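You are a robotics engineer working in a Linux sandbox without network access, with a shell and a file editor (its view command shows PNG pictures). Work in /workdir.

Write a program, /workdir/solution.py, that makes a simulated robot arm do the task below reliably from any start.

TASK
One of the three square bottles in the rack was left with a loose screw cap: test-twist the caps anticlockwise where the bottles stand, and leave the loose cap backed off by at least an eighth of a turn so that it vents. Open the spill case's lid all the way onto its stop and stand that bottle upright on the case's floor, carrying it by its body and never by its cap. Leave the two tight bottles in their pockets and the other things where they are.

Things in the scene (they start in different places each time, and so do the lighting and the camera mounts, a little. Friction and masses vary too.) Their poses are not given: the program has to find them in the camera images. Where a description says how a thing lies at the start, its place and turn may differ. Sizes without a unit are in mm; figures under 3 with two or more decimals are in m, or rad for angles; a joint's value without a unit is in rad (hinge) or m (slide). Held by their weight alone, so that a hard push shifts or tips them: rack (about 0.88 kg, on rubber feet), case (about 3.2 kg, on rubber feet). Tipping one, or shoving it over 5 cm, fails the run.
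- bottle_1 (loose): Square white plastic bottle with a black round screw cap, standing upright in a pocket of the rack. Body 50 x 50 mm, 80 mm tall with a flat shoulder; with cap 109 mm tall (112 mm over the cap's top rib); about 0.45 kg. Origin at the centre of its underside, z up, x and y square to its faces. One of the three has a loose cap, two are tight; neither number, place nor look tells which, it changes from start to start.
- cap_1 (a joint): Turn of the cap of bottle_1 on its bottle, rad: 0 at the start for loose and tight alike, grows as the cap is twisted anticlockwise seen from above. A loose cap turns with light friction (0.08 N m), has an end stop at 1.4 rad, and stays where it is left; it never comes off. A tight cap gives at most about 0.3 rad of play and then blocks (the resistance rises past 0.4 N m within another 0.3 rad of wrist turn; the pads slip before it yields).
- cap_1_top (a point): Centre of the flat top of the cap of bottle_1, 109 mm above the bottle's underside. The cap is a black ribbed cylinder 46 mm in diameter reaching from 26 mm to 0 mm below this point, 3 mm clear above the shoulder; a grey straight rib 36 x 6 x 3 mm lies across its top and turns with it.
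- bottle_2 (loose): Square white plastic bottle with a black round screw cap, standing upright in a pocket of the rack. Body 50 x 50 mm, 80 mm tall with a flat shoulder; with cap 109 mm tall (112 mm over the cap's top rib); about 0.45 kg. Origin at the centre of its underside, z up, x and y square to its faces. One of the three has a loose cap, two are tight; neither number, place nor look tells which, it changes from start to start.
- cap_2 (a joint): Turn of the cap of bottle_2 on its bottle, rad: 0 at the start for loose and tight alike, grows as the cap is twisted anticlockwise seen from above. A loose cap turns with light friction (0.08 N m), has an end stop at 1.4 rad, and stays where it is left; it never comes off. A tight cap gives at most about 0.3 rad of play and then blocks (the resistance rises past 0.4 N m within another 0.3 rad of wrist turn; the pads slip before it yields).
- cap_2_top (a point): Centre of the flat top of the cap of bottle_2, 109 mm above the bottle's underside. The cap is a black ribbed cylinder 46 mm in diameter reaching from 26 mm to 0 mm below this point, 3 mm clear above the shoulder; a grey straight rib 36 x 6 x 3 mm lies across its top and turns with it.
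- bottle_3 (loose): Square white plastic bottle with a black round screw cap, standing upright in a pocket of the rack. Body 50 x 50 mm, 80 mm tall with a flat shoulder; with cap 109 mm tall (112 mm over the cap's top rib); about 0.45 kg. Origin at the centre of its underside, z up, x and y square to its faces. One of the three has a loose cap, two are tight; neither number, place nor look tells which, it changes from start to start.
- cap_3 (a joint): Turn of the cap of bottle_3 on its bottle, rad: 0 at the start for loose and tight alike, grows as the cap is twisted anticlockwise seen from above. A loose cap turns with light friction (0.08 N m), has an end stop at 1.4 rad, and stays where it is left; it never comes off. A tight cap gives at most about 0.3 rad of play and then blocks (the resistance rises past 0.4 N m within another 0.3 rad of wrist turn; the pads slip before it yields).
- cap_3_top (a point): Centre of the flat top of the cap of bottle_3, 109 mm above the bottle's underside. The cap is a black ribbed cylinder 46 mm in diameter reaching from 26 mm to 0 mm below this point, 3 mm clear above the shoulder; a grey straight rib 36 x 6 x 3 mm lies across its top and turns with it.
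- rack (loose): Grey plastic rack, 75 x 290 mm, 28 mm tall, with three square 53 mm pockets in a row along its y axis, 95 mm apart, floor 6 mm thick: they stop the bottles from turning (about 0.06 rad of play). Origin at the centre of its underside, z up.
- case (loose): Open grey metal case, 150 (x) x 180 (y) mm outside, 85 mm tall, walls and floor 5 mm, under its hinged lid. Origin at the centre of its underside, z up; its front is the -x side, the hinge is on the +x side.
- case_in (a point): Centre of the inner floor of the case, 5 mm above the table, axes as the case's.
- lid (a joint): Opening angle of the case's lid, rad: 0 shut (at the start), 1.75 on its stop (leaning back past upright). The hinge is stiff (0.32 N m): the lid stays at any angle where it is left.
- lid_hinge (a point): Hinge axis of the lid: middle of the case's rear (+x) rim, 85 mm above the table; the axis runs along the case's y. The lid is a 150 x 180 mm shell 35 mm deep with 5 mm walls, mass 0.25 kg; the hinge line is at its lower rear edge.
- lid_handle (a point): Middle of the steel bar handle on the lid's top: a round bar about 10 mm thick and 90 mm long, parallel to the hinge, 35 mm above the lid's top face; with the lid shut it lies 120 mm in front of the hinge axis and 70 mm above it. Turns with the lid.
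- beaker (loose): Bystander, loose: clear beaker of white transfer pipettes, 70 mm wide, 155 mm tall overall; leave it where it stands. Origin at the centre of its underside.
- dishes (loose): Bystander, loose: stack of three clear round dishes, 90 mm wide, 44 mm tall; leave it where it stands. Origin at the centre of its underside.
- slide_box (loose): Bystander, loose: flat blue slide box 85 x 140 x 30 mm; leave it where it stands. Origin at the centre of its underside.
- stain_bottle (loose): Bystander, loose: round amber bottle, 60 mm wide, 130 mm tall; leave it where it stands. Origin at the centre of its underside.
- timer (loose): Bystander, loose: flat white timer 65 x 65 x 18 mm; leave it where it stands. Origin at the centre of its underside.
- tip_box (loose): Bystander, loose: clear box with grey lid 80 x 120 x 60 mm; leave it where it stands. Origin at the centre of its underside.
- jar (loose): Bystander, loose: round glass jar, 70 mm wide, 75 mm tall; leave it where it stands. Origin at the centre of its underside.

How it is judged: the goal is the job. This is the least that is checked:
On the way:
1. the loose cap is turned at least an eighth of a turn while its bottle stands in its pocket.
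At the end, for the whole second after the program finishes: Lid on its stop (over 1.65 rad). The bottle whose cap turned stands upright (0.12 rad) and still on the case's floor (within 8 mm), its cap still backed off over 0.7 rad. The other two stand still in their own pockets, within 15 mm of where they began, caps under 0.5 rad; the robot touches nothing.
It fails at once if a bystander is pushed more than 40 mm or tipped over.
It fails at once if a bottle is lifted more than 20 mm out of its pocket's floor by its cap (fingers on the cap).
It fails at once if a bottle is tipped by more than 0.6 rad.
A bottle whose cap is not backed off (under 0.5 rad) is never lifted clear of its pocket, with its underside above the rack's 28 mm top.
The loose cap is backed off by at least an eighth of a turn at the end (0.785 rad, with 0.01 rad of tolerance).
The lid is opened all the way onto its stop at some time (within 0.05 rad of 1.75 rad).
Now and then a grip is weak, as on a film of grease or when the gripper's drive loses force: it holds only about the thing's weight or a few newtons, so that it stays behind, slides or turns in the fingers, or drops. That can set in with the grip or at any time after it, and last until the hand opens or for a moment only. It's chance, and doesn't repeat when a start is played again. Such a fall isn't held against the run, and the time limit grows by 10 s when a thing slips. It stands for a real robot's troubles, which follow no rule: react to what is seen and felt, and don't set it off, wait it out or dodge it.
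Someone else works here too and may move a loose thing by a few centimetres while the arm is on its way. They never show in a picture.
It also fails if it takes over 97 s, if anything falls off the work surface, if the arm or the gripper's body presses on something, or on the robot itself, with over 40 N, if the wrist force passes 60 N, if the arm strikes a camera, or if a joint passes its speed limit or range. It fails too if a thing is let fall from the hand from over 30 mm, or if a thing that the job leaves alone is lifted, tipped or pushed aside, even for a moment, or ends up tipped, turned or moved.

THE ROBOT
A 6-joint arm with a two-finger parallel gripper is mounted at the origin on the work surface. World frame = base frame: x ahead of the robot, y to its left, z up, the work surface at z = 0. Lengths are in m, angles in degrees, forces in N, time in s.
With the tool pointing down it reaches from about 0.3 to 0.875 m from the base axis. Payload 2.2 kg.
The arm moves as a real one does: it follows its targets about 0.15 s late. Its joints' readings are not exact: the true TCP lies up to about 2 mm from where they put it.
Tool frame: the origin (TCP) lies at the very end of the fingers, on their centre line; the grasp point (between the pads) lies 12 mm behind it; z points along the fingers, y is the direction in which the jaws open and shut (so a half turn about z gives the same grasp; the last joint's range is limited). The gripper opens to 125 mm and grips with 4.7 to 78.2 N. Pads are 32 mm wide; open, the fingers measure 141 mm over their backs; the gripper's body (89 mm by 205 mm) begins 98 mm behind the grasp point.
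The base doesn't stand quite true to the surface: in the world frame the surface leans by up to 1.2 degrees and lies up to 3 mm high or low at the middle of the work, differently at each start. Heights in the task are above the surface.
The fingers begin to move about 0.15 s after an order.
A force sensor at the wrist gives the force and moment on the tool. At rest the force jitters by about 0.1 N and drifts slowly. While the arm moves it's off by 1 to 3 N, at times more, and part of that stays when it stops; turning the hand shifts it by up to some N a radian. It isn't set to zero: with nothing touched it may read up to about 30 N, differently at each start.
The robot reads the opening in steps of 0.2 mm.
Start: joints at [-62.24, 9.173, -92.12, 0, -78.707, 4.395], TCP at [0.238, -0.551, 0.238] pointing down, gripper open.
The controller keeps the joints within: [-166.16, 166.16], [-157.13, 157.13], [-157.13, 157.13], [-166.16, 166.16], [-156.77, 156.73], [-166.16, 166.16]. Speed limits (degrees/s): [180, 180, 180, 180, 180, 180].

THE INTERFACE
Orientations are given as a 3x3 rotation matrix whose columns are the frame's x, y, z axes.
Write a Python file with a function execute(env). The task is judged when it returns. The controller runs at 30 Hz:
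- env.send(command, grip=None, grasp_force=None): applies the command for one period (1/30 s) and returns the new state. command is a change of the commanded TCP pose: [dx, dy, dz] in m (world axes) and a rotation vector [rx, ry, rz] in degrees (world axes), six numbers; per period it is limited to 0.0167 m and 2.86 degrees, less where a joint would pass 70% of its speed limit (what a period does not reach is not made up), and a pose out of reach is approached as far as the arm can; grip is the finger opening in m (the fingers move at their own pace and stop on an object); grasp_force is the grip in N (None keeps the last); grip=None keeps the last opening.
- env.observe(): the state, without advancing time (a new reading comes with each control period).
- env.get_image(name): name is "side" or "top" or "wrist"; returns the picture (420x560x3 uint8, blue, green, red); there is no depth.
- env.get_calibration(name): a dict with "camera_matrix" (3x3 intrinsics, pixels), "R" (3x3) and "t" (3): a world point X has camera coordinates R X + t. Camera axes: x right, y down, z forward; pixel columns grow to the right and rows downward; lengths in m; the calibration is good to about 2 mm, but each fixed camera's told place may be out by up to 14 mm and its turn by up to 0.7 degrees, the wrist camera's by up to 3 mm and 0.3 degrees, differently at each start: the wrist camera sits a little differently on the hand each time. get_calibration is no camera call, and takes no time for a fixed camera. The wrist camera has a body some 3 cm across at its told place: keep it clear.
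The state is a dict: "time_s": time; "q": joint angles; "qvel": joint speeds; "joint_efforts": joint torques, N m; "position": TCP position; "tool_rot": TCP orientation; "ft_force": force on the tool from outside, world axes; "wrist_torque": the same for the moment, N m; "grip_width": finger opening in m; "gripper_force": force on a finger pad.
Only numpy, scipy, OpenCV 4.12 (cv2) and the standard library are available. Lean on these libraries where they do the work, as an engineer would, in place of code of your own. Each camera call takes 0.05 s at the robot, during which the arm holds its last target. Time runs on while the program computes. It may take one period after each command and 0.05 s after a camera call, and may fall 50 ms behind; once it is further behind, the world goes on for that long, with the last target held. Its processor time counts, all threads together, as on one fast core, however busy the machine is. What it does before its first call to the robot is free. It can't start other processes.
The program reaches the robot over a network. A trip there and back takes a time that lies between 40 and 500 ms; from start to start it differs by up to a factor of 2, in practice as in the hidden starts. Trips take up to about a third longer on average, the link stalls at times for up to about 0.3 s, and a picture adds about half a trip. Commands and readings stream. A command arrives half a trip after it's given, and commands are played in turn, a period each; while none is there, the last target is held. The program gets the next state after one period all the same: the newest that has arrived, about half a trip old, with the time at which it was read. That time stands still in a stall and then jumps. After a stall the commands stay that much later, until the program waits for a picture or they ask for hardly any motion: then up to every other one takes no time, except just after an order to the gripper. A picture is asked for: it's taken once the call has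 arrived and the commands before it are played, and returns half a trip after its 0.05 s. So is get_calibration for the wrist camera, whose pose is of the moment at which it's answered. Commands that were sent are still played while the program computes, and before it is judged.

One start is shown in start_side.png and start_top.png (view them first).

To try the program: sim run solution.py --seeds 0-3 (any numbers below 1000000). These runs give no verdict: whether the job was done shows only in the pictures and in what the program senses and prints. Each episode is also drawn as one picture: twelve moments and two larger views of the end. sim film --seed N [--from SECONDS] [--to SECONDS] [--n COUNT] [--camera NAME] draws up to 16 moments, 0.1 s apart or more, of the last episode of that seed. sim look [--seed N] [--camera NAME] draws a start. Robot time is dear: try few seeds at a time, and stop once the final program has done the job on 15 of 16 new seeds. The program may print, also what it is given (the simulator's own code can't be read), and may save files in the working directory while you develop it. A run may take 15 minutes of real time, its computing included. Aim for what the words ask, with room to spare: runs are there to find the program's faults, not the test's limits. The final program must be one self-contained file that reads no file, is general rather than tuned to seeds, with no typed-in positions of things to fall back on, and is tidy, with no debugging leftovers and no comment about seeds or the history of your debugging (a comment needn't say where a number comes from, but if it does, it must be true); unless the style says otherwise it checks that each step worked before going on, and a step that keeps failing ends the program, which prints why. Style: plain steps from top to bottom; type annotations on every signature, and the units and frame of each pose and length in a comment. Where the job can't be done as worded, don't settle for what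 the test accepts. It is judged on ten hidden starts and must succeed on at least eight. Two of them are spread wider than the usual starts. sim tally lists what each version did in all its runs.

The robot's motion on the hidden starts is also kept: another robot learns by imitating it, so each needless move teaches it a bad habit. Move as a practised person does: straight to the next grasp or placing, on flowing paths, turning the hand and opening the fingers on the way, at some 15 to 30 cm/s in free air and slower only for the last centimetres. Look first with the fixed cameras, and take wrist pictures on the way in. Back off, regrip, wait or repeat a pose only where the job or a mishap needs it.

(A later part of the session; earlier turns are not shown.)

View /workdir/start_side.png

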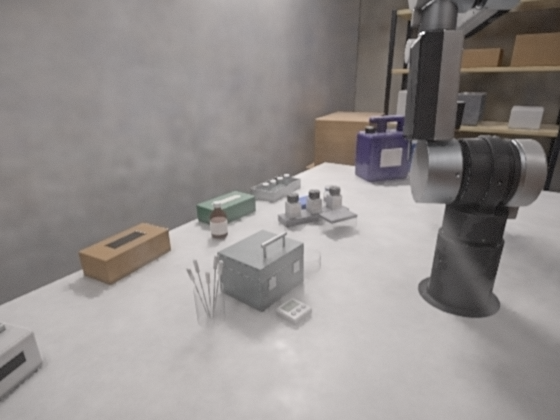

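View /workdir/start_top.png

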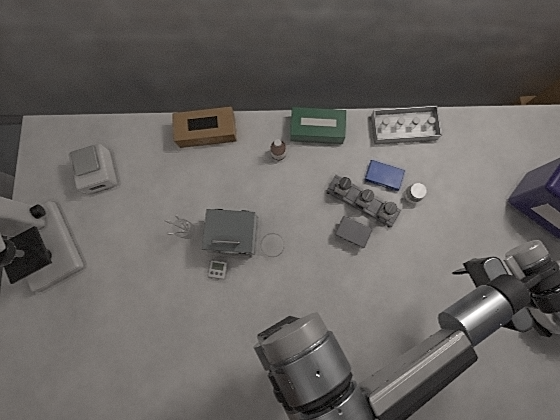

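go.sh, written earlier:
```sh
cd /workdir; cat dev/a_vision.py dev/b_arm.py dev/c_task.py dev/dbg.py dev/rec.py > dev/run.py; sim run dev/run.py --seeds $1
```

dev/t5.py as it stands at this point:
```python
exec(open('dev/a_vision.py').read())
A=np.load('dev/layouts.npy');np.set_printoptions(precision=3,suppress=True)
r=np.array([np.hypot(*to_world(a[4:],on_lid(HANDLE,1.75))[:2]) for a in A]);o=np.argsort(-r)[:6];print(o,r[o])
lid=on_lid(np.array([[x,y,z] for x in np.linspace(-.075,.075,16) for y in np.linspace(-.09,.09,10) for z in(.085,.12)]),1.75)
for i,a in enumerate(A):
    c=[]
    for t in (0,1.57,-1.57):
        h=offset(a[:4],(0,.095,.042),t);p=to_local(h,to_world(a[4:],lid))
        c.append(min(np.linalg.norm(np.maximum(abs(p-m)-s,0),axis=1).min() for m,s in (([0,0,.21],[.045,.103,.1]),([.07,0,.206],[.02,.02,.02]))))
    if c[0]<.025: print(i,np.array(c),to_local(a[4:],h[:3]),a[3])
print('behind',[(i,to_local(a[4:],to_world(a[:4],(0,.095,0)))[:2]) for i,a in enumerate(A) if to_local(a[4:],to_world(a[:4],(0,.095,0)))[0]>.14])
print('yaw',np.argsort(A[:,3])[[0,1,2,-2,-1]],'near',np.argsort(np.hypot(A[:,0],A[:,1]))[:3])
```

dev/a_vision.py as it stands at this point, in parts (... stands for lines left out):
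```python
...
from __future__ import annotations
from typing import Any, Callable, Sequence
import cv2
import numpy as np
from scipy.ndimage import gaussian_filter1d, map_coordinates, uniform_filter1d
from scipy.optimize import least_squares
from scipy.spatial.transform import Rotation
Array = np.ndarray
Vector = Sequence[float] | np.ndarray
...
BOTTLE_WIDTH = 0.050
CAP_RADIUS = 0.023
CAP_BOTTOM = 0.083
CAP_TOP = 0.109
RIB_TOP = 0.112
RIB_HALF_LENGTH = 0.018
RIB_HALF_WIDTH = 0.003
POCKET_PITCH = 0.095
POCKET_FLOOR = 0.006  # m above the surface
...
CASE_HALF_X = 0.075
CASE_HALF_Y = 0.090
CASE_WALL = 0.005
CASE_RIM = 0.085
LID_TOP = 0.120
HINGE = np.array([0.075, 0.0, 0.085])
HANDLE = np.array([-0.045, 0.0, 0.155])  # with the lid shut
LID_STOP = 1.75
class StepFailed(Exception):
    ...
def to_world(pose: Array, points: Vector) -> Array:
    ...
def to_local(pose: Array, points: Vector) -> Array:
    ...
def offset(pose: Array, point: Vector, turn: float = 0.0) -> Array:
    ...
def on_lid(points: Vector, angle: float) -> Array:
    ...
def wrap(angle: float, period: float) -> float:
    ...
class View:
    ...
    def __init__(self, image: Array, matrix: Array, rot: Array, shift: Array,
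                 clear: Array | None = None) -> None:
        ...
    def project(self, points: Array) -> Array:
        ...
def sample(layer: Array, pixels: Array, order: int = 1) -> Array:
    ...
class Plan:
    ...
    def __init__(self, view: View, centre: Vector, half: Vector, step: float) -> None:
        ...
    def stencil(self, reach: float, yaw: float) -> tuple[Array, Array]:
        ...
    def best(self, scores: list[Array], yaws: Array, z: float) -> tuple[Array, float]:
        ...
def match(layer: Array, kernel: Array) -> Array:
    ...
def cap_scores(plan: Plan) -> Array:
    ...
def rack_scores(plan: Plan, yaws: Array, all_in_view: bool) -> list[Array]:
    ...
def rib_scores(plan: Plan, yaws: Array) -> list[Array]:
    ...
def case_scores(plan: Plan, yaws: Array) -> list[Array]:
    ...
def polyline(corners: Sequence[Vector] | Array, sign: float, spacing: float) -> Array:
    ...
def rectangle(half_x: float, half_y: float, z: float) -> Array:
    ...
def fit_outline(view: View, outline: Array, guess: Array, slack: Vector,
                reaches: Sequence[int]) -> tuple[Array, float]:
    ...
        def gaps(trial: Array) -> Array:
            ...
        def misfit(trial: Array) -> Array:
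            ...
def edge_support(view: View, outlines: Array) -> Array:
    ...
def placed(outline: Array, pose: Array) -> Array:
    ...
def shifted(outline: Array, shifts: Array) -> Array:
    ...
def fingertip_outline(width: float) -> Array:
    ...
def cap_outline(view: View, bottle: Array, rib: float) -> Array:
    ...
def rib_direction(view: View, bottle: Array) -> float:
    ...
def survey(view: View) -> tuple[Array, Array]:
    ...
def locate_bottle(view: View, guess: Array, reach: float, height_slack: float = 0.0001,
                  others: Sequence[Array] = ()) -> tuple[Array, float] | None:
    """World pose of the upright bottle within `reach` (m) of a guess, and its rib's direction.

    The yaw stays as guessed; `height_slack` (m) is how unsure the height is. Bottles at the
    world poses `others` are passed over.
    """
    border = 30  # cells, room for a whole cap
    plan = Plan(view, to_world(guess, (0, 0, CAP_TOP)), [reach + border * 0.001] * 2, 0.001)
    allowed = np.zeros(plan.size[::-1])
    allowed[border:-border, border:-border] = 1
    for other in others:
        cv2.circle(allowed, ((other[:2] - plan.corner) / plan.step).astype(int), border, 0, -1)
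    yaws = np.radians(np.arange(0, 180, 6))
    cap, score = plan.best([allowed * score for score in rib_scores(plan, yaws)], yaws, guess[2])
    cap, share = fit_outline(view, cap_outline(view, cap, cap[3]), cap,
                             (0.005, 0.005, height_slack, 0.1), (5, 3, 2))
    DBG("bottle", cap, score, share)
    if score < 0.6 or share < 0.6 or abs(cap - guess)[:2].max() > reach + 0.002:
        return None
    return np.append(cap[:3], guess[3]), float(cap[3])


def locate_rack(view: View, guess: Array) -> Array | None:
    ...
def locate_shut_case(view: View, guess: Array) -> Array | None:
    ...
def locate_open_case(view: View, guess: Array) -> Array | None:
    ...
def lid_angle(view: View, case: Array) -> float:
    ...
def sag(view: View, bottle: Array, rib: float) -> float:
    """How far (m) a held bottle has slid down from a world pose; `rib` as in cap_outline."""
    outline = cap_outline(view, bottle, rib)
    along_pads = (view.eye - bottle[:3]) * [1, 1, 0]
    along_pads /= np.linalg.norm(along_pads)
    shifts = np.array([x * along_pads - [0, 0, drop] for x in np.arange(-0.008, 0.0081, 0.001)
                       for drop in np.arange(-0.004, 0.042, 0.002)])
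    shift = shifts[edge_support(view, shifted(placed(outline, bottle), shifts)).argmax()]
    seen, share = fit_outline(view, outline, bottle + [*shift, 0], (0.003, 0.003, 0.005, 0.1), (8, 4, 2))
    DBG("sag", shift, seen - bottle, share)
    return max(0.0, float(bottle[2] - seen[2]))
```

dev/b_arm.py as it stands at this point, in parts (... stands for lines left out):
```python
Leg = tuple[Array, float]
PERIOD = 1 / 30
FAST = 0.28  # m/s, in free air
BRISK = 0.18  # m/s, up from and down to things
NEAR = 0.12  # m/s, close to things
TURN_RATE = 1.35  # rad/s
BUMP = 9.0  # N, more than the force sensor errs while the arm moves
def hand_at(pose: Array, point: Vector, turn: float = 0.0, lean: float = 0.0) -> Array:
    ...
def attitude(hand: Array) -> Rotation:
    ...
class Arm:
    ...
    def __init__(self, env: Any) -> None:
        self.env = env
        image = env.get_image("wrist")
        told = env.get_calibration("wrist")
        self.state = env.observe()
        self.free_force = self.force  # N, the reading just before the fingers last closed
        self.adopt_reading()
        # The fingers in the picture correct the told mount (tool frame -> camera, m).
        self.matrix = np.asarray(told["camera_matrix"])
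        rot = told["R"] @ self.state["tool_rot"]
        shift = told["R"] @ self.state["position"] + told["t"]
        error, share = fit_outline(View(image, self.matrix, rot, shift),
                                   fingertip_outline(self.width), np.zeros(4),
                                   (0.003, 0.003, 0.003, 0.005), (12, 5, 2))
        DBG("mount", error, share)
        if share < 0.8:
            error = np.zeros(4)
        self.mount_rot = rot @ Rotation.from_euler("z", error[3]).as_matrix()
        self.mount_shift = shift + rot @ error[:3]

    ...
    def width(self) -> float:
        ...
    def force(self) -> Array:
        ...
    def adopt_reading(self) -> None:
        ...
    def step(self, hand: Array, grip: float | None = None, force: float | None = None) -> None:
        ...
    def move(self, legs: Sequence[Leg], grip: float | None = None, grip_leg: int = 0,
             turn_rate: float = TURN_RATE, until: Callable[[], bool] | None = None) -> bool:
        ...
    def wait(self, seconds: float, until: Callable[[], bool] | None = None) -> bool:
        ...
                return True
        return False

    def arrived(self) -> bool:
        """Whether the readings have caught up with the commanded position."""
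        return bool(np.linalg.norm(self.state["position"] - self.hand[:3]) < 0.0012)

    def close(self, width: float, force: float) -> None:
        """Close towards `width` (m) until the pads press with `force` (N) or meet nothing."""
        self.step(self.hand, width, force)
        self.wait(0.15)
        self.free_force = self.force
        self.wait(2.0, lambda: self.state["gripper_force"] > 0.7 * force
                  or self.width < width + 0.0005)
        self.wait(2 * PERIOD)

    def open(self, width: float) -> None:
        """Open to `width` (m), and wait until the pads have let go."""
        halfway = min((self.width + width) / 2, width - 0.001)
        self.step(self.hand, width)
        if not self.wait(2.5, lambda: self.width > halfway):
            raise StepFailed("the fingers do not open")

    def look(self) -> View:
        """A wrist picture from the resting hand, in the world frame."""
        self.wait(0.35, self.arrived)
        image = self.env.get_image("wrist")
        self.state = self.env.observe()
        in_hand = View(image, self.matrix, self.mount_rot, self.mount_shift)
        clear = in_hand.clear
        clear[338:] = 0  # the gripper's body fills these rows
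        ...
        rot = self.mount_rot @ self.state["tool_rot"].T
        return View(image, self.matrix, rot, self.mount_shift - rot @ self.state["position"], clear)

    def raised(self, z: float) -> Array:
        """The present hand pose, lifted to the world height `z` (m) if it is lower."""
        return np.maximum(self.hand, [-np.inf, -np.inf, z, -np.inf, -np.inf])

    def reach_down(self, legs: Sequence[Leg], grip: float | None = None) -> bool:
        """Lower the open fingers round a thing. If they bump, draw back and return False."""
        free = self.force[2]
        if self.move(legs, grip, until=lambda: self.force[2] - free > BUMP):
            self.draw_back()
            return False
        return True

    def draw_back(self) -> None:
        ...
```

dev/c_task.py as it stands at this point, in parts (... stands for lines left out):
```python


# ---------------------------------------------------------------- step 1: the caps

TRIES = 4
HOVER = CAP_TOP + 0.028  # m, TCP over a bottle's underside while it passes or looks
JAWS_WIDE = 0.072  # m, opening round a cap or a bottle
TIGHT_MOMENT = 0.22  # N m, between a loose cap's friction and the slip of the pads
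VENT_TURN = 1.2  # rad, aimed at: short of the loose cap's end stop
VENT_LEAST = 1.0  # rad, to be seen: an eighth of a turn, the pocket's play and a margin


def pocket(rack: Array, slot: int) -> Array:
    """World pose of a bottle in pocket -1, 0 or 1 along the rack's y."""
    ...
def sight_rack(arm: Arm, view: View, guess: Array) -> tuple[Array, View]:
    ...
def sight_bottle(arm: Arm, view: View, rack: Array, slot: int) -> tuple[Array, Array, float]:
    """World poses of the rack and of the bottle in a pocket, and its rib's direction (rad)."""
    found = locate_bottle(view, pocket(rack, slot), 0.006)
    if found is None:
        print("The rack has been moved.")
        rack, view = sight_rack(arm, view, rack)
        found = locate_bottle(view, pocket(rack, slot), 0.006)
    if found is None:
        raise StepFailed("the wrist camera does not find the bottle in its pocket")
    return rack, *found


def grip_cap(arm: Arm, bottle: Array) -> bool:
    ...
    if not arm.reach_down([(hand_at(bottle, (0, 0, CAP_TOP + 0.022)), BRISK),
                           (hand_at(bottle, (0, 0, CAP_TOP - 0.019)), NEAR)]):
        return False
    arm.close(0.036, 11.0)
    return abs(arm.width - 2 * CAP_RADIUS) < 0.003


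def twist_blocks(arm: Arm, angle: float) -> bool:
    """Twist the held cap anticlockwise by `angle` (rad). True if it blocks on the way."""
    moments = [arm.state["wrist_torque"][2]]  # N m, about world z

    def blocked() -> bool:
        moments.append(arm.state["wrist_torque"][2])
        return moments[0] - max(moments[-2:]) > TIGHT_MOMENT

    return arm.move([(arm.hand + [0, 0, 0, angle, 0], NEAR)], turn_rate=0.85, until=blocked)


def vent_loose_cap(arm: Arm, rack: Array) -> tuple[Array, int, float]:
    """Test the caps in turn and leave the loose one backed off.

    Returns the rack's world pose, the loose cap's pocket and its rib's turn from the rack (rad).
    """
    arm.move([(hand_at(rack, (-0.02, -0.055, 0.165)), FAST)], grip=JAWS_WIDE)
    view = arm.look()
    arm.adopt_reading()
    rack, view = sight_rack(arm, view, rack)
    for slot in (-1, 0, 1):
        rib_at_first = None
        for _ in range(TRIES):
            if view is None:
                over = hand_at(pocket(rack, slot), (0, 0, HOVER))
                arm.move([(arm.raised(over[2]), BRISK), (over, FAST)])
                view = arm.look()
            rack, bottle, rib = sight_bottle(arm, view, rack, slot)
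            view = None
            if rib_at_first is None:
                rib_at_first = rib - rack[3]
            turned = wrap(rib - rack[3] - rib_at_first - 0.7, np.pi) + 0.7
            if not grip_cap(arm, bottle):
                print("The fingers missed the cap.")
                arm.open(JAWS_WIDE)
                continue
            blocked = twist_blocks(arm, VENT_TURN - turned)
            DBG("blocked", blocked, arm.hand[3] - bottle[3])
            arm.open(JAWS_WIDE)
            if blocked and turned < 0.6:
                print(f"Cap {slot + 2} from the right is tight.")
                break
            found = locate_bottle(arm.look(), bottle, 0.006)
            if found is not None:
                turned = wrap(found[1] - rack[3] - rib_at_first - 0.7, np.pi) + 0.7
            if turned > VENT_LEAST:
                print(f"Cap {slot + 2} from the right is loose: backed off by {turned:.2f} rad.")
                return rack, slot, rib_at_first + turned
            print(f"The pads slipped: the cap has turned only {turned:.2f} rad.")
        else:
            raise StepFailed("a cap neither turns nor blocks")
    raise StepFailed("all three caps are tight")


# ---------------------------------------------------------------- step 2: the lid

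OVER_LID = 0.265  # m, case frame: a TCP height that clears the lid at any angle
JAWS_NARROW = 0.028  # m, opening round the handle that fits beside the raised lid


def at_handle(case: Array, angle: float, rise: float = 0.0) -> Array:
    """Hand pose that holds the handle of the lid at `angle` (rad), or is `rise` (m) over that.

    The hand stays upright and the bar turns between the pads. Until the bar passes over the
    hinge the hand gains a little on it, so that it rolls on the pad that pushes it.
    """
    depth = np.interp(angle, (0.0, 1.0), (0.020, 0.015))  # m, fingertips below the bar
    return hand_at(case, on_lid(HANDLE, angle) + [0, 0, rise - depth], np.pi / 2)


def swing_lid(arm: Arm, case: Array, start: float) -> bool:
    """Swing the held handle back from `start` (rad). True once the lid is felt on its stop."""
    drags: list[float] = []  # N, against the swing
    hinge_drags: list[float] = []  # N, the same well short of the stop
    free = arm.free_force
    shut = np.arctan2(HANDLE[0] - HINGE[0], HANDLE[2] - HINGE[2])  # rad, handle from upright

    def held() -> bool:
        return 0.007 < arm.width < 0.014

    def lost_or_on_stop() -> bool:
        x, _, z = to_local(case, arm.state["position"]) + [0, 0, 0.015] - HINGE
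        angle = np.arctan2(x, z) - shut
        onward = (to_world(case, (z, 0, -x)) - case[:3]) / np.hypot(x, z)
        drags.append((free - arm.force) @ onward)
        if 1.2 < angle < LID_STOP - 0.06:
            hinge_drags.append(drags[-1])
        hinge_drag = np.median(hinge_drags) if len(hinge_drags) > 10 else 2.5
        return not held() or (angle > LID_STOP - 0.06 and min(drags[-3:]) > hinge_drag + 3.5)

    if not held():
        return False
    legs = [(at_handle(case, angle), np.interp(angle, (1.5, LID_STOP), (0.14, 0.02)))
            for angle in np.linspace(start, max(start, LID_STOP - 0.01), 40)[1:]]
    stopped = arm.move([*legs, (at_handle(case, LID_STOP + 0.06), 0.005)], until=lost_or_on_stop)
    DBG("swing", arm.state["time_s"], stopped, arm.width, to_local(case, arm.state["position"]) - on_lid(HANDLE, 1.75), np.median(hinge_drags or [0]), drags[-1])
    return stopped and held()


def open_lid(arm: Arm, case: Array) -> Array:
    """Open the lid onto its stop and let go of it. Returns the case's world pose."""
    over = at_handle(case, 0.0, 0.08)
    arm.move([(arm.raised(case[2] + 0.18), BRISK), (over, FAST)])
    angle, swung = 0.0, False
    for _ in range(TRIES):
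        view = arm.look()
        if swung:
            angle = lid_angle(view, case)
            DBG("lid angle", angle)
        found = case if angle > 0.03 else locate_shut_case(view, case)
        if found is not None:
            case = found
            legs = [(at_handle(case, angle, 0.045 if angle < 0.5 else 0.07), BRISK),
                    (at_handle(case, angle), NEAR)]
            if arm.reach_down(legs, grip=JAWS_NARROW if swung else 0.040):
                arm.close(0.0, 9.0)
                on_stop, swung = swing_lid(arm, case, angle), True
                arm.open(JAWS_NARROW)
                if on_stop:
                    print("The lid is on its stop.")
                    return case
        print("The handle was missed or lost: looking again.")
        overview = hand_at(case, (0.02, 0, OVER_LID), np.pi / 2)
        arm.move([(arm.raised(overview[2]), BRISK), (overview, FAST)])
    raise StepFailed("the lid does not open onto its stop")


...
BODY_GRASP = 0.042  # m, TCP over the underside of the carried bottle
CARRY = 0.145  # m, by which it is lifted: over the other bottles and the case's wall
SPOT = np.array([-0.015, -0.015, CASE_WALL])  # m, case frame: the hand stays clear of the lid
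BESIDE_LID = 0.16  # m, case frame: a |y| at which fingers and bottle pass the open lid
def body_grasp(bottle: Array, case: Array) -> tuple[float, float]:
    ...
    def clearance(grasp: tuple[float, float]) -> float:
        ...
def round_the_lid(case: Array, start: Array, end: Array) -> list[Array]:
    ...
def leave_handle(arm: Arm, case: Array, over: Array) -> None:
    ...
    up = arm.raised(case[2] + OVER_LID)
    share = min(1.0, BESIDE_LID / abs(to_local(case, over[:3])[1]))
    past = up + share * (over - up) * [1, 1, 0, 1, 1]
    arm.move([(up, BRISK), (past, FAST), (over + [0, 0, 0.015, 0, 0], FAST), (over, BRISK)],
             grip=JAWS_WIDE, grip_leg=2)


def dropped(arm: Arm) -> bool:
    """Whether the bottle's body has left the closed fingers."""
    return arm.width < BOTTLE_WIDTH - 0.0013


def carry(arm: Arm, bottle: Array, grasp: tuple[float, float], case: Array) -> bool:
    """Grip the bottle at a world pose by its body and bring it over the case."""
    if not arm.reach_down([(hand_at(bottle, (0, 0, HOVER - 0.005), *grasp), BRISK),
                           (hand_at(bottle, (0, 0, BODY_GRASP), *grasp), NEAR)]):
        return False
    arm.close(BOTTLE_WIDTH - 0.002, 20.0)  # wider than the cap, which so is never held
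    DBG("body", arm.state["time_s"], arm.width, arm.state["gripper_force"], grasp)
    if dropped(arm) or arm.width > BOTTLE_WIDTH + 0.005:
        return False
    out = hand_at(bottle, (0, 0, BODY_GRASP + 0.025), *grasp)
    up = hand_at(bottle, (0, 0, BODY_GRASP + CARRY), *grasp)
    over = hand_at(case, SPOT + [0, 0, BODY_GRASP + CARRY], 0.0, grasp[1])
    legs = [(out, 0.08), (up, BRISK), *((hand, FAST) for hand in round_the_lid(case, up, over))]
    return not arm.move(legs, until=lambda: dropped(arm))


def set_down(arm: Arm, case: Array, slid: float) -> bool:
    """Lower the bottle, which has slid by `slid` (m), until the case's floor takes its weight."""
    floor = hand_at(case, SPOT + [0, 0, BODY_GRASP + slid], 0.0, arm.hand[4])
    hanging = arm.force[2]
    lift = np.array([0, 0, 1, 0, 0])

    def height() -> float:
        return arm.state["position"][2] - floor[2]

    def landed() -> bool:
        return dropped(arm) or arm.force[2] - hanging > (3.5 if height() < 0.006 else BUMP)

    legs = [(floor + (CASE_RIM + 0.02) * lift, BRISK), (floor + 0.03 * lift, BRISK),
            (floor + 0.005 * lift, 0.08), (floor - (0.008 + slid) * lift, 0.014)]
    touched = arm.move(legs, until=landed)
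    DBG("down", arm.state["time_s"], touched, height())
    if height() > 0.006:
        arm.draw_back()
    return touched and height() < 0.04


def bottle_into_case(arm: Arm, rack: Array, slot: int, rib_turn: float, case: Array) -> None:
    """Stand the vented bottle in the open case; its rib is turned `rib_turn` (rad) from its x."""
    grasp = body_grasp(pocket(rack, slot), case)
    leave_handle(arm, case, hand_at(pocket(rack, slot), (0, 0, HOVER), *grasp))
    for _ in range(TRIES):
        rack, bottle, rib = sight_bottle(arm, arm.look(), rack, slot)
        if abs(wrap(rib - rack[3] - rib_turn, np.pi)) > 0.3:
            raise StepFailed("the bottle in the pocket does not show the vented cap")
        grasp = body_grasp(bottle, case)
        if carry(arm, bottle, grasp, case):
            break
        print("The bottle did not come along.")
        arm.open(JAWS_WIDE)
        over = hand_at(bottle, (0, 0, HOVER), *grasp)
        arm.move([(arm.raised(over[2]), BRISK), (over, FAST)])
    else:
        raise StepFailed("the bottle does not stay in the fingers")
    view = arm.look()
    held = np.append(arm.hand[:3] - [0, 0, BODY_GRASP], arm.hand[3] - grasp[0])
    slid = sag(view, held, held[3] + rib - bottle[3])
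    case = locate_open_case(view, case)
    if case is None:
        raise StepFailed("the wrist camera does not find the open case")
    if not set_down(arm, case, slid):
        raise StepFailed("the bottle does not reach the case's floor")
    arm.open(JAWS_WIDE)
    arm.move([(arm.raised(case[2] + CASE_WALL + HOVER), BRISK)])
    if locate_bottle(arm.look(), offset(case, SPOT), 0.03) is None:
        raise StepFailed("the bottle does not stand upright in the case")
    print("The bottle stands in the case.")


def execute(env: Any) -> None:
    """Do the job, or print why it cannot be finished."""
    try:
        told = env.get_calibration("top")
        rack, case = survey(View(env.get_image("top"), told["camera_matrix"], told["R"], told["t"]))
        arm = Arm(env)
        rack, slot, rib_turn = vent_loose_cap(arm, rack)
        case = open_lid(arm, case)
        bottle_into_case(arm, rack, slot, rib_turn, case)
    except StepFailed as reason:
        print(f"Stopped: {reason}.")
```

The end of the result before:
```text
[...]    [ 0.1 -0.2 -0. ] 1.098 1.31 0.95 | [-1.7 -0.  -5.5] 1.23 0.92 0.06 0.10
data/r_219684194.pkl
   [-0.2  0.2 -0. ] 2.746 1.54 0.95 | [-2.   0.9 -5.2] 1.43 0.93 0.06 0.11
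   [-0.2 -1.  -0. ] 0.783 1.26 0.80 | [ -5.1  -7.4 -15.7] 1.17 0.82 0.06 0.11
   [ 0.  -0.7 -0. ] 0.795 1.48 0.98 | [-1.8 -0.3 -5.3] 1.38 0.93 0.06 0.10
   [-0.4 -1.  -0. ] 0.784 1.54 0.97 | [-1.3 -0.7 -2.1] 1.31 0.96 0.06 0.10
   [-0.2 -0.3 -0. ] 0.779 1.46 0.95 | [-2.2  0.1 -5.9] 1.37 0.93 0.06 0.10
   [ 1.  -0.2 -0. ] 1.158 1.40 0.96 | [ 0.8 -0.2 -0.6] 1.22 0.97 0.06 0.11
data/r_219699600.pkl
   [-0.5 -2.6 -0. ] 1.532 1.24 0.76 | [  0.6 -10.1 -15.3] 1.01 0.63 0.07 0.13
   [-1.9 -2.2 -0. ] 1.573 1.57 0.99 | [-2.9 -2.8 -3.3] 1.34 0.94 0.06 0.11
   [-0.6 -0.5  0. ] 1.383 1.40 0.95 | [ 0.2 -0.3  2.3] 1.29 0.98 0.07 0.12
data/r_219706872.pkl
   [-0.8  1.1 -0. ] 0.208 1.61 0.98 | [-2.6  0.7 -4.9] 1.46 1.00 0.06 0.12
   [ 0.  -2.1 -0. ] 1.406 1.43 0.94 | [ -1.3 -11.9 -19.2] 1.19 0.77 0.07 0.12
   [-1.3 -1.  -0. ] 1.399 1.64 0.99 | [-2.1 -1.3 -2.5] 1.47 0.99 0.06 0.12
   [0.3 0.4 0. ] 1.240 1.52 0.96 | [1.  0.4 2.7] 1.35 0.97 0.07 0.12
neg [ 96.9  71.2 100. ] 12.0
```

```bash
cd /workdir; python3 - <<'E'
s=open('dev/a_vision.py').read()
s=s.replace('''    if score < 0.6 or share < 0.6 or abs(cap - guess)[:2].max() > reach + 0.002:
        return None
    return np.append(cap[:3], guess[3]), float(cap[3])
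''','''    return (np.append(cap[:3], guess[3]), float(cap[3])) if score + share > 1.7 else None
''')
s=s.replace('''    seen, share = fit_outline(view, outline, bottle + [*shift, 0], (0.003, 0.003, 0.005, 0.1), (8, 4, 2))
    DBG("sag", shift, seen - bottle, share)
''','''    seen, _ = fit_outline(view, outline, bottle + [*shift, 0], (0.003, 0.003, 0.005, 0.1),
                          (8, 4, 2))
    DBG("sag", shift, seen - bottle, _)
''')
open('dev/a_vision.py','w').write(s)

s=open('dev/b_arm.py').read()
a=s.index("    def close(");b=s.index("    def open(")
s=s[:a]+'''    def close(self, width: float, force: float) -> None:
        """Close towards `width` (m) with `force` (N), and wait until the fingers stand still."""
        widths = [self.width] * 3  # m

        def still() -> bool:
            widths.append(self.width)
            met = self.state["gripper_force"] > 0.5 or self.width < width + 0.0005
            return met and widths[-3] - self.width < 0.0003

        self.step(self.hand, width, force)
        self.wait(0.15)
        self.grip_force, self.free_force = force, self.force
        self.wait(1.5, still)

    def holds(self, least: float, most: float) -> bool:
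        """Whether the pads press firmly on a thing between `least` and `most` (m) wide."""
        return least < self.width < most and self.state["gripper_force"] > self.grip_force / 2

'''+s[b:]
s=s.replace("        self.free_force = self.force  # N, the reading just before the fingers last closed\n","        self.grip_force = 0.0  # N, with which the fingers last closed\n        self.free_force = self.force  # N, world axes: the reading just before they did\n")
a=s.index("    def reach_down(")
s=s[:a]+'''    def ease_off(self) -> None:
        """On meeting something, bring the target back to the hand, so that it presses no harder."""
        start, end = self.hand, np.append(self.state["position"], self.hand[3:])
        for hand in np.linspace(start, end, int(np.linalg.norm(end - start) / 0.008) + 2)[1:]:
            self.step(hand)

    def reach_down(self, legs: Sequence[Leg], grip: float | None = None) -> bool:
        """Lower the fingers round a thing, opening to `grip` (m). False if they bump into it."""
        free = self.force[2]
        bumped = self.move(legs, grip, until=lambda: self.force[2] - free > BUMP)
        if bumped:
            self.ease_off()
        return not bumped
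'''
open('dev/b_arm.py','w').write(s)

s=open('dev/c_task.py').read()
s=s.replace("TIGHT_MOMENT = 0.22  # N m, between a loose cap's friction and the slip of the pads","TIGHT_MOMENT = 0.3  # N m, above a loose cap's friction plus the sensor's drift")
a=s.index("    found = locate_bottle(view, pocket(rack, slot), 0.006)");b=s.index("def twist_blocks")
s=s[:a]+'''    for look_again in (False, True):
        if look_again:
            print("The bottle is not where it was: finding the rack again.")
            rack, view = sight_rack(arm, view, rack)
        found = locate_bottle(view, pocket(rack, slot), 0.035)
        if found is not None and np.linalg.norm(found[0] - pocket(rack, slot)) < 0.007:
            return rack, *found
    raise StepFailed("the wrist camera does not find the bottle in its pocket")


def grip_cap(arm: Arm, bottle: Array, force: float) -> bool:
    """Take hold of the cap of the bottle at a world pose with `force` (N). True if it is held."""
    if not arm.reach_down([(hand_at(bottle, (0, 0, CAP_TOP + 0.022)), BRISK),
                           (hand_at(bottle, (0, 0, CAP_TOP - 0.019)), NEAR)]):
        return False
    arm.close(0.036, force)
    return arm.holds(2 * CAP_RADIUS - 0.003, 2 * CAP_RADIUS + 0.003)


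'''+s[b:]
a=s.index("def vent_loose_cap");b=s.index("# ---------------------------------------------------------------- step 2")
s=s[:a]+'''def cap_turn(before: float, after: float) -> float:
    """Anticlockwise turn (rad) between two directions of a rib, which repeats every half turn."""
    return wrap(after - before - VENT_TURN / 2, np.pi) + VENT_TURN / 2


def try_cap(arm: Arm, rack: Array, slot: int, view: View | None) -> tuple[Array, float | None]:
    """Twist a cap until it blocks or is seen backed off; `view` is a fresh picture, if any.

    Returns the rack's world pose and, for a loose cap, its rib's turn (rad) from the rack's x.
    """
    rib_at_first = None  # rad, from the rack's x
    for attempt in range(TRIES):
        if view is None or attempt > 0:
            over = hand_at(pocket(rack, slot), (0, 0, HOVER))
            arm.move([(arm.raised(over[2]), BRISK), (over, FAST)])
            view = arm.look()
        rack, bottle, rib = sight_bottle(arm, view, rack, slot)
        if rib_at_first is None:
            rib_at_first = rib - rack[3]
        turned = cap_turn(rib_at_first, rib - rack[3])
        if turned < VENT_LEAST:
            # A light grip lets the pads slip on a tight cap before the rack would turn.
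            held = grip_cap(arm, bottle, 12.0 + 2.0 * attempt)
            blocked = held and twist_blocks(arm, VENT_TURN - turned)
            DBG("twist", arm.state["time_s"], held, blocked, arm.hand[3] - bottle[3], arm.state["gripper_force"])
            arm.open(JAWS_WIDE)
            blocked_early = blocked and turned + arm.hand[3] - bottle[3] < 0.8
            found = None if blocked_early or not held else locate_bottle(arm.look(), bottle, 0.008)
            if found is not None:
                turned = cap_turn(rib_at_first, found[1] - rack[3])
            if blocked_early or (blocked and found is not None and turned < 0.5):
                print(f"Cap {slot + 2} from the right is tight.")
                return rack, None
        if turned >= VENT_LEAST:
            print(f"Cap {slot + 2} from the right is loose: backed off by {turned:.2f} rad.")
            return rack, rib_at_first + turned
        print("The grip on the cap did not hold: taking it again.")
    raise StepFailed("a cap neither turns nor blocks")


def vent_loose_cap(arm: Arm, rack: Array) -> tuple[Array, int, float]:
    """Test the caps in turn, from a rough world pose of the rack, and back off the loose one.

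    Returns the rack's world pose, the loose cap's pocket and its rib's turn (rad) from the rack.
    """
    arm.move([(hand_at(rack, (-0.02, -0.055, 0.165)), FAST)], grip=JAWS_WIDE)
    view = arm.look()
    arm.adopt_reading()
    rack, view = sight_rack(arm, view, rack)
    for slot in SLOTS:
        rack, rib_turn = try_cap(arm, rack, slot, view if slot == SLOTS[0] else None)
        if rib_turn is not None:
            return rack, slot, rib_turn
    raise StepFailed("all three caps are tight")


'''+s[b:]
s=s.replace("TRIES = 4\n","TRIES = 4\nSLOTS = (-1, 0, 1)  # the pockets along the rack's y, from the robot's right\n")
s=s.replace('''    return stopped and held()
''','''    if stopped:
        arm.ease_off()
    return stopped and held()
''')
s=s.replace("    free = arm.free_force\n","").replace("(free - arm.force)","(arm.free_force - arm.force)")
s=s.replace("    if not held():\n        return False\n    legs","    if not arm.holds(*BAR_WIDTHS):\n        return False\n    legs").replace("return 0.007 < arm.width < 0.014","return BAR_WIDTHS[0] < arm.width < BAR_WIDTHS[1]")
s=s.replace("\n\n\ndef at_handle","\nBAR_WIDTHS = (0.007, 0.014)  # m, least and greatest opening with the handle held\n\n\ndef at_handle")
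s=s.replace("    over = at_handle(case, 0.0, 0.08)\n","    over = hand_at(case, HANDLE + [0, -0.012, 0.065], np.pi / 2)\n")
a=s.index("def dropped(");b=s.index("def execute")
s=s[:a]+'''def dropped(arm: Arm) -> bool:
    """Whether the bottle's body has left the closed fingers."""
    return arm.width < BODY_WIDTHS[0]


def lower_onto(arm: Arm, floor: Array, unsure: float, via: Sequence[Leg] = ()) -> bool:
    """Lower the held bottle until something takes its weight. True if that is the floor.

    The bottle should land with the hand at the pose `floor`, or up to `unsure` (m) above it.
    """
    hanging = arm.force[2]  # N

    def height() -> float:
        return arm.state["position"][2] - floor[2] - unsure

    def landed() -> bool:
        return dropped(arm) or arm.force[2] - hanging > (3.2 if height() < 0.006 else BUMP)

    stages = [(unsure + 0.025, BRISK), (unsure + 0.005, 0.07), (0.004, 0.025), (-0.012, 0.012)]
    legs = [(floor + [0, 0, above, 0, 0], speed) for above, speed in stages
            if floor[2] + above < arm.hand[2]]
    touched = arm.move([*via, *legs], until=landed)
    DBG("down", arm.state["time_s"], touched, height())
    if touched:
        arm.ease_off()
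    return height() < 0.04


def carry(arm: Arm, bottle: Array, grasp: tuple[float, float], case: Array) -> bool:
    """Grip the bottle at a world pose by its body. True once it hangs over the case."""
    gripping = hand_at(bottle, (0, 0, BODY_GRASP), *grasp)
    if not arm.reach_down([(hand_at(bottle, (0, 0, HOVER - 0.005), *grasp), BRISK),
                           (gripping, NEAR)]):
        return False
    arm.close(BOTTLE_WIDTH - 0.002, 20.0)  # wider than the cap, so the pads can never hold that
    DBG("body", arm.state["time_s"], arm.width, arm.state["gripper_force"], grasp)
    if not arm.holds(*BODY_WIDTHS):
        return False
    firm = [True]

    def failing() -> bool:
        """A grip that fades while the bottle still rises is given up; later the case is nearer."""
        firm.append(arm.holds(*BODY_WIDTHS))
        rising = np.linalg.norm(arm.hand[:2] - gripping[:2]) < 0.001
        return dropped(arm) or (rising and not any(firm[-3:]))

    up = gripping + [0, 0, CARRY, 0, 0]
    over = hand_at(case, SPOT + [0, 0, BODY_GRASP + CARRY], 0.0, grasp[1])
    legs = [(gripping + [0, 0, 0.025, 0, 0], 0.08), (up, BRISK),
            *((hand, FAST) for hand in round_the_lid(case, up, over))]
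    if not arm.move(legs, until=failing):
        return True
    DBG("carry failed", arm.state["time_s"], arm.width, arm.state["gripper_force"], arm.state["position"] - gripping[:3])
    if not dropped(arm):
        lower_onto(arm, gripping, 0.02)
    return False


def set_down(arm: Arm, case: Array, rib: float) -> Array:
    """Lower the hanging bottle onto the case's floor. Returns the case's world pose.

    `rib` is the direction (rad) of the cap's rib from the hand's yaw.
    """
    z = arm.hand[2]  # m, world
    for _ in range(TRIES):
        view = arm.look()
        case = locate_open_case(view, case)
        if case is None:
            raise StepFailed("the wrist camera does not find the open case")
        slid = sag(view, arm.hand[:4] - [0, 0, BODY_GRASP, 0], arm.hand[3] + rib)
        floor = hand_at(case, SPOT + [0, 0, BODY_GRASP], 0.0, arm.hand[4])
        over_rim = floor + [0, 0, min(CASE_RIM + 0.025 + slid, CARRY), 0, 0]
        if dropped(arm) or lower_onto(arm, floor, slid, [(over_rim, BRISK)]) or dropped(arm):
            return case
        print("The bottle met something above the case's floor: looking again.")
        arm.move([(arm.raised(z), BRISK)])
    raise StepFailed("the bottle does not reach the case's floor")


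def let_go(arm: Arm, level: float, others: Sequence[Array]) -> tuple[Array, float]:
    """Open, rise and see where the bottle stands: its world pose and its rib's direction (rad).

    It is looked for under the hand, near the world height `level` (m), and not at `others`.
    """
    arm.open(JAWS_WIDE)
    for height, reach in ((HOVER, 0.06), (OVER_LID, 0.13)):
        arm.move([(arm.raised(level + height), BRISK)])
        below = np.array([*arm.hand[:2], level, arm.hand[3]])
        found = locate_bottle(arm.look(), below, reach, 0.01, others)
        if found is not None:
            return found
    raise StepFailed("the bottle does not stand upright under the hand")


def bottle_into_case(arm: Arm, rack: Array, slot: int, rib_turn: float, case: Array) -> None:
    """Stand the vented bottle in the open case; its rib is turned `rib_turn` (rad) from its x."""
    grasp = body_grasp(pocket(rack, slot), case)
    leave_handle(arm, case, hand_at(pocket(rack, slot), (0, 0, HOVER), *grasp))
    rack, bottle, rib = sight_bottle(arm, arm.look(), rack, slot)
    if abs(wrap(rib - rack[3] - rib_turn, np.pi)) > 0.35:
        raise StepFailed("the bottle in the pocket does not show the vented cap")
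    others = [pocket(rack, other) for other in SLOTS if other != slot]
    for _ in range(TRIES):
        bottle[3] = rack[3] + wrap(rib - rack[3] - rib_turn, np.pi / 2)
        grasp = body_grasp(bottle, case)
        if carry(arm, bottle, grasp, case):
            case = set_down(arm, case, rib - bottle[3] - grasp[0])
        bottle, rib = let_go(arm, case[2] + CASE_WALL, others)
        if np.all(abs(to_local(case, bottle[:3])) < (CASE_HALF_X, CASE_HALF_Y, 0.03)):
            print("The bottle stands in the case.")
            return
        print("The bottle did not come along: taking it again.")
        if np.linalg.norm((bottle - pocket(rack, slot))[:2]) < 0.008 and bottle[2] < rack[2] + 0.01:
            bottle = pocket(rack, slot)
    raise StepFailed("the bottle does not stay in the fingers")


# ---------------------------------------------------------------- the job

'''+s[b:]
open('dev/c_task.py','w').write(s)
E
cat > dev/build.sh <<'E'
cd /workdir; cat dev/a_vision.py dev/b_arm.py dev/c_task.py | grep -v '^ *DBG(' > solution.py
E
bash dev/build.sh; bash dev/go.sh 27,91,200-205 | cut -c1-150 | grep -v "drawn\|printed\|# mount\|# survey"
```

```text
seed 27: ran (28.1 s, 0.78 s of it while the program computed)
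  peaks (forces smoothed over 0.04 s; joint_speed as a share of its limit): {'wrist_N': 15.77, 'joint_speed': 0.51}
     # rack [ 0.5578 -0.164   0.0083 -0.043 ] 0.741 0.9929
     # bottle [ 0.5537 -0.2589  0.0083 -0.0447] 1.7426 1.0
     # twist 5.4167 True True 0.595 12.0149
    Cap 1 from the right is tight.
     # bottle [ 0.5573 -0.1635  0.0083 -0.0482] 1.7289 0.9904
     # twist 9.6333 True True 0.595 12.0075
    Cap 2 from the right is tight.
     # bottle [ 0.5613 -0.0687  0.0083 -0.046 ] 1.752 1.0
     # twist 14.6417 True False 1.2 11.9935
     # bottle [ 0.5618 -0.0693  0.0083  1.1423] 1.6124 0.9615
    Cap 3 from the right is loose: backed off by 1.19 rad.
     # case [ 0.5347  0.1252  0.0049 -0.1828] 0.4278 0.911
     # swing 22.125 True 0.0108 [-0.001   0.0013 -0.016 ] 2.4817 7.9798
    The lid is on its stop.
     # bottle [ 0.5621 -0.0691  0.0083  1.1455] 1.7093 0.9904
     # body 26.7333 0.051 19.4525 (1.5707963267948966, 0.0)
    Traceback (most recent call last):
      File "/workdir/dev/run.py", line 982, in execute
        try: _execute(r)
             ~~~~~~~~^^^
      File "/workdir/dev/run.py", line 961, in execute
        bottle_into_case(arm, rack, slot, rib_turn, case)
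        ~~~~~~~~~~~~~~~~^^^^^^^^^^^^^^^^^^^^^^^^^^^^^^^^^
      File "/workdir/dev/run.py", line 939, in bottle_into_case
        if carry(arm, bottle, grasp, case):
           ~~~~~^^^^^^^^^^^^^^^^^^^^^^^^^^
      File "/workdir/dev/run.py", line 870, in carry
        if not arm.holds(*BODY_WIDTHS):
                          ^^^^^^^^^^^
    NameError: name 'BODY_WIDTHS' is not defined. Did you mean: 'BAR_WIDTHS'?
    
    LOG /workdir/data/r_219964039.pkl
seed 91: ran (21.87 s, 0.64 s of it while the program computed)
  peaks (forces smoothed over 0.04 s; joint_speed as a share of its limit): {'wrist_N': 11.87, 'joint_speed': 0.27}
     # rack [ 0.5472 -0.1201  0.0084  0.2274] 0.5646 0.9228
     # bottle [ 0.5686 -0.2127  0.0084  0.2368] 1.2134 0.9884
     # twist 6.7 True False 1.2 11.9949
     # bottle [ 0.5689 -0.2135  0.0084  1.4221] 1.4898 0.9904
    Cap 1 from the right is loose: backed off by 1.19 rad.
     # case [ 0.4484  0.1478 -0.0015  0.1988] 0.6671 1.0
     # swing 15.375 True 0.0106 [ 0.0006  0.0009 -0.0163] 2.1646 7.0803
    The lid is on its stop.
     # bottle [ 0.5686 -0.2129  0.0084  1.4134] 1.3258 0.9712
     # body 20.4417 0.0516 19.225 (0.0, 0.0)
    Traceback (most recent call last):
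      File "/workdir/dev/run.py", line 982, in execute
        try: _execute(r)
             ~~~~~~~~^^^
      File "/workdir/dev/run.py", line 961, in execute
        bottle_into_case(arm, rack, slot, rib_turn, case)
        ~~~~~~~~~~~~~~~~^^^^^^^^^^^^^^^^^^^^^^^^^^^^^^^^^
      File "/workdir/dev/run.py", line 939, in bottle_into_case
        if carry(arm, bottle, grasp, case):
           ~~~~~^^^^^^^^^^^^^^^^^^^^^^^^^^
      File "/workdir/dev/run.py", line 870, in carry
        if not arm.holds(*BODY_WIDTHS):
                          ^^^^^^^^^^^
    NameError: name 'BODY_WIDTHS' is not defined. Did you mean: 'BAR_WIDTHS'?
    
    LOG /workdir/data/r_219945691.pkl
seed 200: ran (22.19 s, 0.81 s of it while the program computed)
  peaks (forces smoothed over 0.04 s; joint_speed as a share of its limit): {'wrist_N': 17.76, 'joint_speed': 0.27}
     # rack [ 0.5239 -0.2435  0.0097 -0.529 ] 0.6861 0.8554
     # bottle [ 0.476  -0.3254  0.0097  2.593 ] 1.4796 0.8942
     # twist 6.2333 True False 1.2 12.0223
     # bottle [ 0.4763 -0.326   0.0096  0.6661] 1.5483 0.9808
    Cap 1 from the right is loose: backed off by 1.21 rad.
     # case [0.4798 0.2518 0.0029 0.1048] 0.5477 1.0
     # swing 14.7667 True 0.0106 [-0.0014  0.0011 -0.0153] 2.8002 7.3674
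    The lid is on its stop.
     # bottle [ 0.4761 -0.3256  0.0096  0.6753] 1.1635 0.8558
     # body 20.7917 0.0506 19.6091 (0.0, 0.0)
    Traceback (most recent call last):
      File "/workdir/dev/run.py", line 982, in execute
        try: _execute(r)
             ~~~~~~~~^^^
      File "/workdir/dev/run.py", line 961, in execute
        bottle_into_case(arm, rack, slot, rib_turn, case)
        ~~~~~~~~~~~~~~~~^^^^^^^^^^^^^^^^^^^^^^^^^^^^^^^^^
      File "/workdir/dev/run.py", line 939, in bottle_into_case
        if carry(arm, bottle, grasp, case):
           ~~~~~^^^^^^^^^^^^^^^^^^^^^^^^^^
      File "/workdir/dev/run.py", line 870, in carry
        if not arm.holds(*BODY_WIDTHS):
                          ^^^^^^^^^^^
    NameError: name 'BODY_WIDTHS' is not defined. Did you mean: 'BAR_WIDTHS'?
    
    LOG /workdir/data/r_219945434.pkl
seed 201: ran (24.67 s, 0.72 s of it while the program computed)
  peaks (forces smoothed over 0.04 s; joint_speed as a share of its limit): {'wrist_N': 15.16, 'joint_speed': 0.5}
     # rack [ 0.4673 -0.1771  0.0021  0.1668] 0.7289 0.949
     # bottle [ 0.4831 -0.2708  0.0021  0.1517] 1.3201 0.9043
     # twist 5.3 True True 0.51 12.0125
    Cap 1 from the right is tight.
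     # bottle [ 0.4669 -0.1766  0.0021  0.2049] 1.2072 0.8077
     # twist 10.1833 True False 1.2 12.0002
     # bottle [ 0.4675 -0.1767  0.0021  1.3569] 1.3187 0.7212
    Cap 2 from the right is loose: backed off by 1.15 rad.
     # case [ 0.5163  0.1103 -0.0009 -0.0045] 0.4044 0.8889
     # swing 18.025 True 0.0108 [-0.0009  0.0013 -0.0157] 2.4121 7.3876
    The lid is on its stop.
     # bottle [ 0.4677 -0.1764  0.0021  1.3704] 1.0846 0.7885
     # body 23.1583 0.0504 19.7311 (0.0, 0.0)
    Traceback (most recent call last):
      File "/workdir/dev/run.py", line 982, in execute
        try: _execute(r)
             ~~~~~~~~^^^
      File "/workdir/dev/run.py", line 961, in execute
        bottle_into_case(arm, rack, slot, rib_turn, case)
        ~~~~~~~~~~~~~~~~^^^^^^^^^^^^^^^^^^^^^^^^^^^^^^^^^
      File "/workdir/dev/run.py", line 939, in bottle_into_case
        if carry(arm, bottle, grasp, case):
           ~~~~~^^^^^^^^^^^^^^^^^^^^^^^^^^
      File "/workdir/dev/run.py", line 870, in carry
        if not arm.holds(*BODY_WIDTHS):
                          ^^^^^^^^^^^
    NameError: name 'BODY_WIDTHS' is not defined. Did you mean: 'BAR_WIDTHS'?
    
    LOG /workdir/data/r_219953437.pkl
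seed 202: ran (22.87 s, 0.68 s of it while the program computed)
  peaks (forces smoothed over 0.04 s; joint_speed as a share of its limit): {'wrist_N': 11.75, 'joint_speed': 0.27}
     # rack [ 0.5988 -0.26    0.0076 -0.1854] 0.5885 0.5577
     # bottle [ 0.5592 -0.3279  0.0076  2.9657] 1.4453 0.9091
    The bottle is not where it was: finding the rack again.
     # rack [ 0.5748 -0.2345  0.0045 -0.1749] 0.5963 0.8676
     # bottle [ 0.5583 -0.3281  0.0045  2.9645] 1.5099 0.98
     # twist 6.325 True False 1.2 12.0023
     # bottle [ 0.5583 -0.3282  0.0045  1.0181] 1.4861 0.9712
    Cap 1 from the right is loose: backed off by 1.20 rad.
     # case [ 0.545   0.338   0.0016 -0.1018] 0.6233 1.0
     # swing 15.6167 True 0.0108 [-0.0001  0.0015 -0.017 ] 2.5201 7.7983
    The lid is on its stop.
     # bottle [ 0.558  -0.3281  0.0045  1.018 ] 1.5105 0.9712
     # body 21.4833 0.0512 19.3494 (0.0, 0.0)
    Traceback (most recent call last):
      File "/workdir/dev/run.py", line 982, in execute
        try: _execute(r)
             ~~~~~~~~^^^
      File "/workdir/dev/run.py", line 961, in execute
        bottle_into_case(arm, rack, slot, rib_turn, case)
        ~~~~~~~~~~~~~~~~^^^^^^^^^^^^^^^^^^^^^^^^^^^^^^^^^
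      File "/workdir/dev/run.py", line 939, in bottle_into_case
        if carry(arm, bottle, grasp, case):
           ~~~~~^^^^^^^^^^^^^^^^^^^^^^^^^^
      File "/workdir/dev/run.py", line 870, in carry
        if not arm.holds(*BODY_WIDTHS):
                          ^^^^^^^^^^^
    NameError: name 'BODY_WIDTHS' is not defined. Did you mean: 'BAR_WIDTHS'?
    
    LOG /workdir/data/r_219972782.pkl
seed 203: ran (26.2 s, 0.74 s of it while the program computed)
  peaks (forces smoothed over 0.04 s; joint_speed as a share of its limit): {'wrist_N': 17.15, 'joint_speed': 0.52}
     # rack [ 0.5113 -0.0744  0.0104 -0.3276] 0.786 0.9533
     # bottle [ 0.4806 -0.1645  0.0104  2.7953] 1.3956 0.9579
     # twist 5.9917 True True 0.6233 11.997
    Cap 1 from the right is tight.
     # bottle [ 0.5111 -0.0738  0.0104  2.8413] 1.2842 0.8558
     # twist 11.0 True True 1.2 11.9978
     # bottle [ 0.5113 -0.0738  0.0104  0.8942] 1.2921 0.8846
    Cap 2 from the right is loose: backed off by 1.19 rad.
     # case [0.5308 0.1936 0.0026 0.0353] 0.3448 0.887
     # swing 19.475 True 0.0108 [-0.001  -0.0001 -0.0185] 2.2187 7.1991
    The lid is on its stop.
     # bottle [ 0.5117 -0.0737  0.0104  0.8646] 1.3192 0.9615
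     # body 24.675 0.0508 19.5054 (0.0, 0.0)
    Traceback (most recent call last):
      File "/workdir/dev/run.py", line 982, in execute
        try: _execute(r)
             ~~~~~~~~^^^
      File "/workdir/dev/run.py", line 961, in execute
        bottle_into_case(arm, rack, slot, rib_turn, case)
        ~~~~~~~~~~~~~~~~^^^^^^^^^^^^^^^^^^^^^^^^^^^^^^^^^
      File "/workdir/dev/run.py", line 939, in bottle_into_case
        if carry(arm, bottle, grasp, case):
           ~~~~~^^^^^^^^^^^^^^^^^^^^^^^^^^
      File "/workdir/dev/run.py", line 870, in carry
        if not arm.holds(*BODY_WIDTHS):
                          ^^^^^^^^^^^
    NameError: name 'BODY_WIDTHS' is not defined. Did you mean: 'BAR_WIDTHS'?
    
    LOG /workdir/data/r_219984129.pkl
seed 204: ran (24.83 s, 0.62 s of it while the program computed)
  peaks (forces smoothed over 0.04 s; joint_speed as a share of its limit): {'wrist_N': 13.36, 'joint_speed': 0.52}
     # rack [ 0.4621 -0.1611  0.008  -0.3616] 0.6283 0.9749
     # bottle [ 0.4285 -0.25    0.008   2.7749] 1.6534 1.0
     # twist 5.1167 True True 0.51 12.007
    Cap 1 from the right is tight.
     # bottle [ 0.4618 -0.1612  0.008   2.7757] 1.6625 0.9808
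     # twist 9.975 True False 1.2 11.9971
     # bottle [ 0.4625 -0.1613  0.008   0.8302] 1.6154 1.0
    Cap 2 from the right is loose: backed off by 1.20 rad.
     # case [ 0.5815  0.1549  0.0051 -0.0327] 0.4472 0.958
     # swing 18.2083 True 0.0108 [-0.0004  0.0022 -0.0168] 2.8 8.2476
    The lid is on its stop.
     # bottle [ 0.4626 -0.1609  0.008   0.8291] 1.6754 0.9904
     # body 23.4583 0.05 19.8587 (0.0, 0.0)
    Traceback (most recent call last):
      File "/workdir/dev/run.py", line 982, in execute
        try: _execute(r)
             ~~~~~~~~^^^
      File "/workdir/dev/run.py", line 961, in execute
        bottle_into_case(arm, rack, slot, rib_turn, case)
        ~~~~~~~~~~~~~~~~^^^^^^^^^^^^^^^^^^^^^^^^^^^^^^^^^
      File "/workdir/dev/run.py", line 939, in bottle_into_case
        if carry(arm, bottle, grasp, case):
           ~~~~~^^^^^^^^^^^^^^^^^^^^^^^^^^
      File "/workdir/dev/run.py", line 870, in carry
        if not arm.holds(*BODY_WIDTHS):
                          ^^^^^^^^^^^
    NameError: name 'BODY_WIDTHS' is not defined. Did you mean: 'BAR_WIDTHS'?
    
    LOG /workdir/data/r_219989855.pkl
seed 205: ran (29.97 s, 0.83 s of it while the program computed)
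  peaks (forces smoothed over 0.04 s; joint_speed as a share of its limit): {'wrist_N': 14.97, 'joint_speed': 0.52}
     # rack [ 0.4621 -0.214   0.0063 -0.2764] 0.7427 0.9818
     # bottle [ 0.4362 -0.3054  0.0063  2.864 ] 1.6943 0.9798
     # twist 5.375 True True 0.5383 12.0001
    Cap 1 from the right is tight.
     # bottle [ 0.4618 -0.214   0.0063  2.8523] 1.6344 1.0
     # twist 9.3833 True True 0.5383 12.0018
    Cap 2 from the right is tight.
     # bottle [ 0.4876 -0.1226  0.0063  2.8579] 1.724 0.9904
     # twist 14.3667 True False 1.2 12.0053
     # bottle [ 0.4886 -0.1227  0.0063  0.9153] 1.6574 0.9615
    Cap 3 from the right is loose: backed off by 1.20 rad.
     # case [0.5816 0.2727 0.0016 0.1691] 0.4815 0.75
     # swing 22.9917 True 0.0108 [-0.0008  0.0018 -0.0163] 2.3229 6.9752
    The lid is on its stop.
     # bottle [ 0.4886 -0.1222  0.0063  0.9147] 1.6918 0.9904
     # body 28.5333 0.0502 19.8292 (0.0, 0.0)
    Traceback (most recent call last):
      File "/workdir/dev/run.py", line 982, in execute
        try: _execute(r)
             ~~~~~~~~^^^
      File "/workdir/dev/run.py", line 961, in execute
        bottle_into_case(arm, rack, slot, rib_turn, case)
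        ~~~~~~~~~~~~~~~~^^^^^^^^^^^^^^^^^^^^^^^^^^^^^^^^^
      File "/workdir/dev/run.py", line 939, in bottle_into_case
        if carry(arm, bottle, grasp, case):
           ~~~~~^^^^^^^^^^^^^^^^^^^^^^^^^^
      File "/workdir/dev/run.py", line 870, in carry
        if not arm.holds(*BODY_WIDTHS):
                          ^^^^^^^^^^^
    NameError: name 'BODY_WIDTHS' is not defined. Did you mean: 'BAR_WIDTHS'?
    
    LOG /workdir/data/r_220014717.pkl
8 run
```

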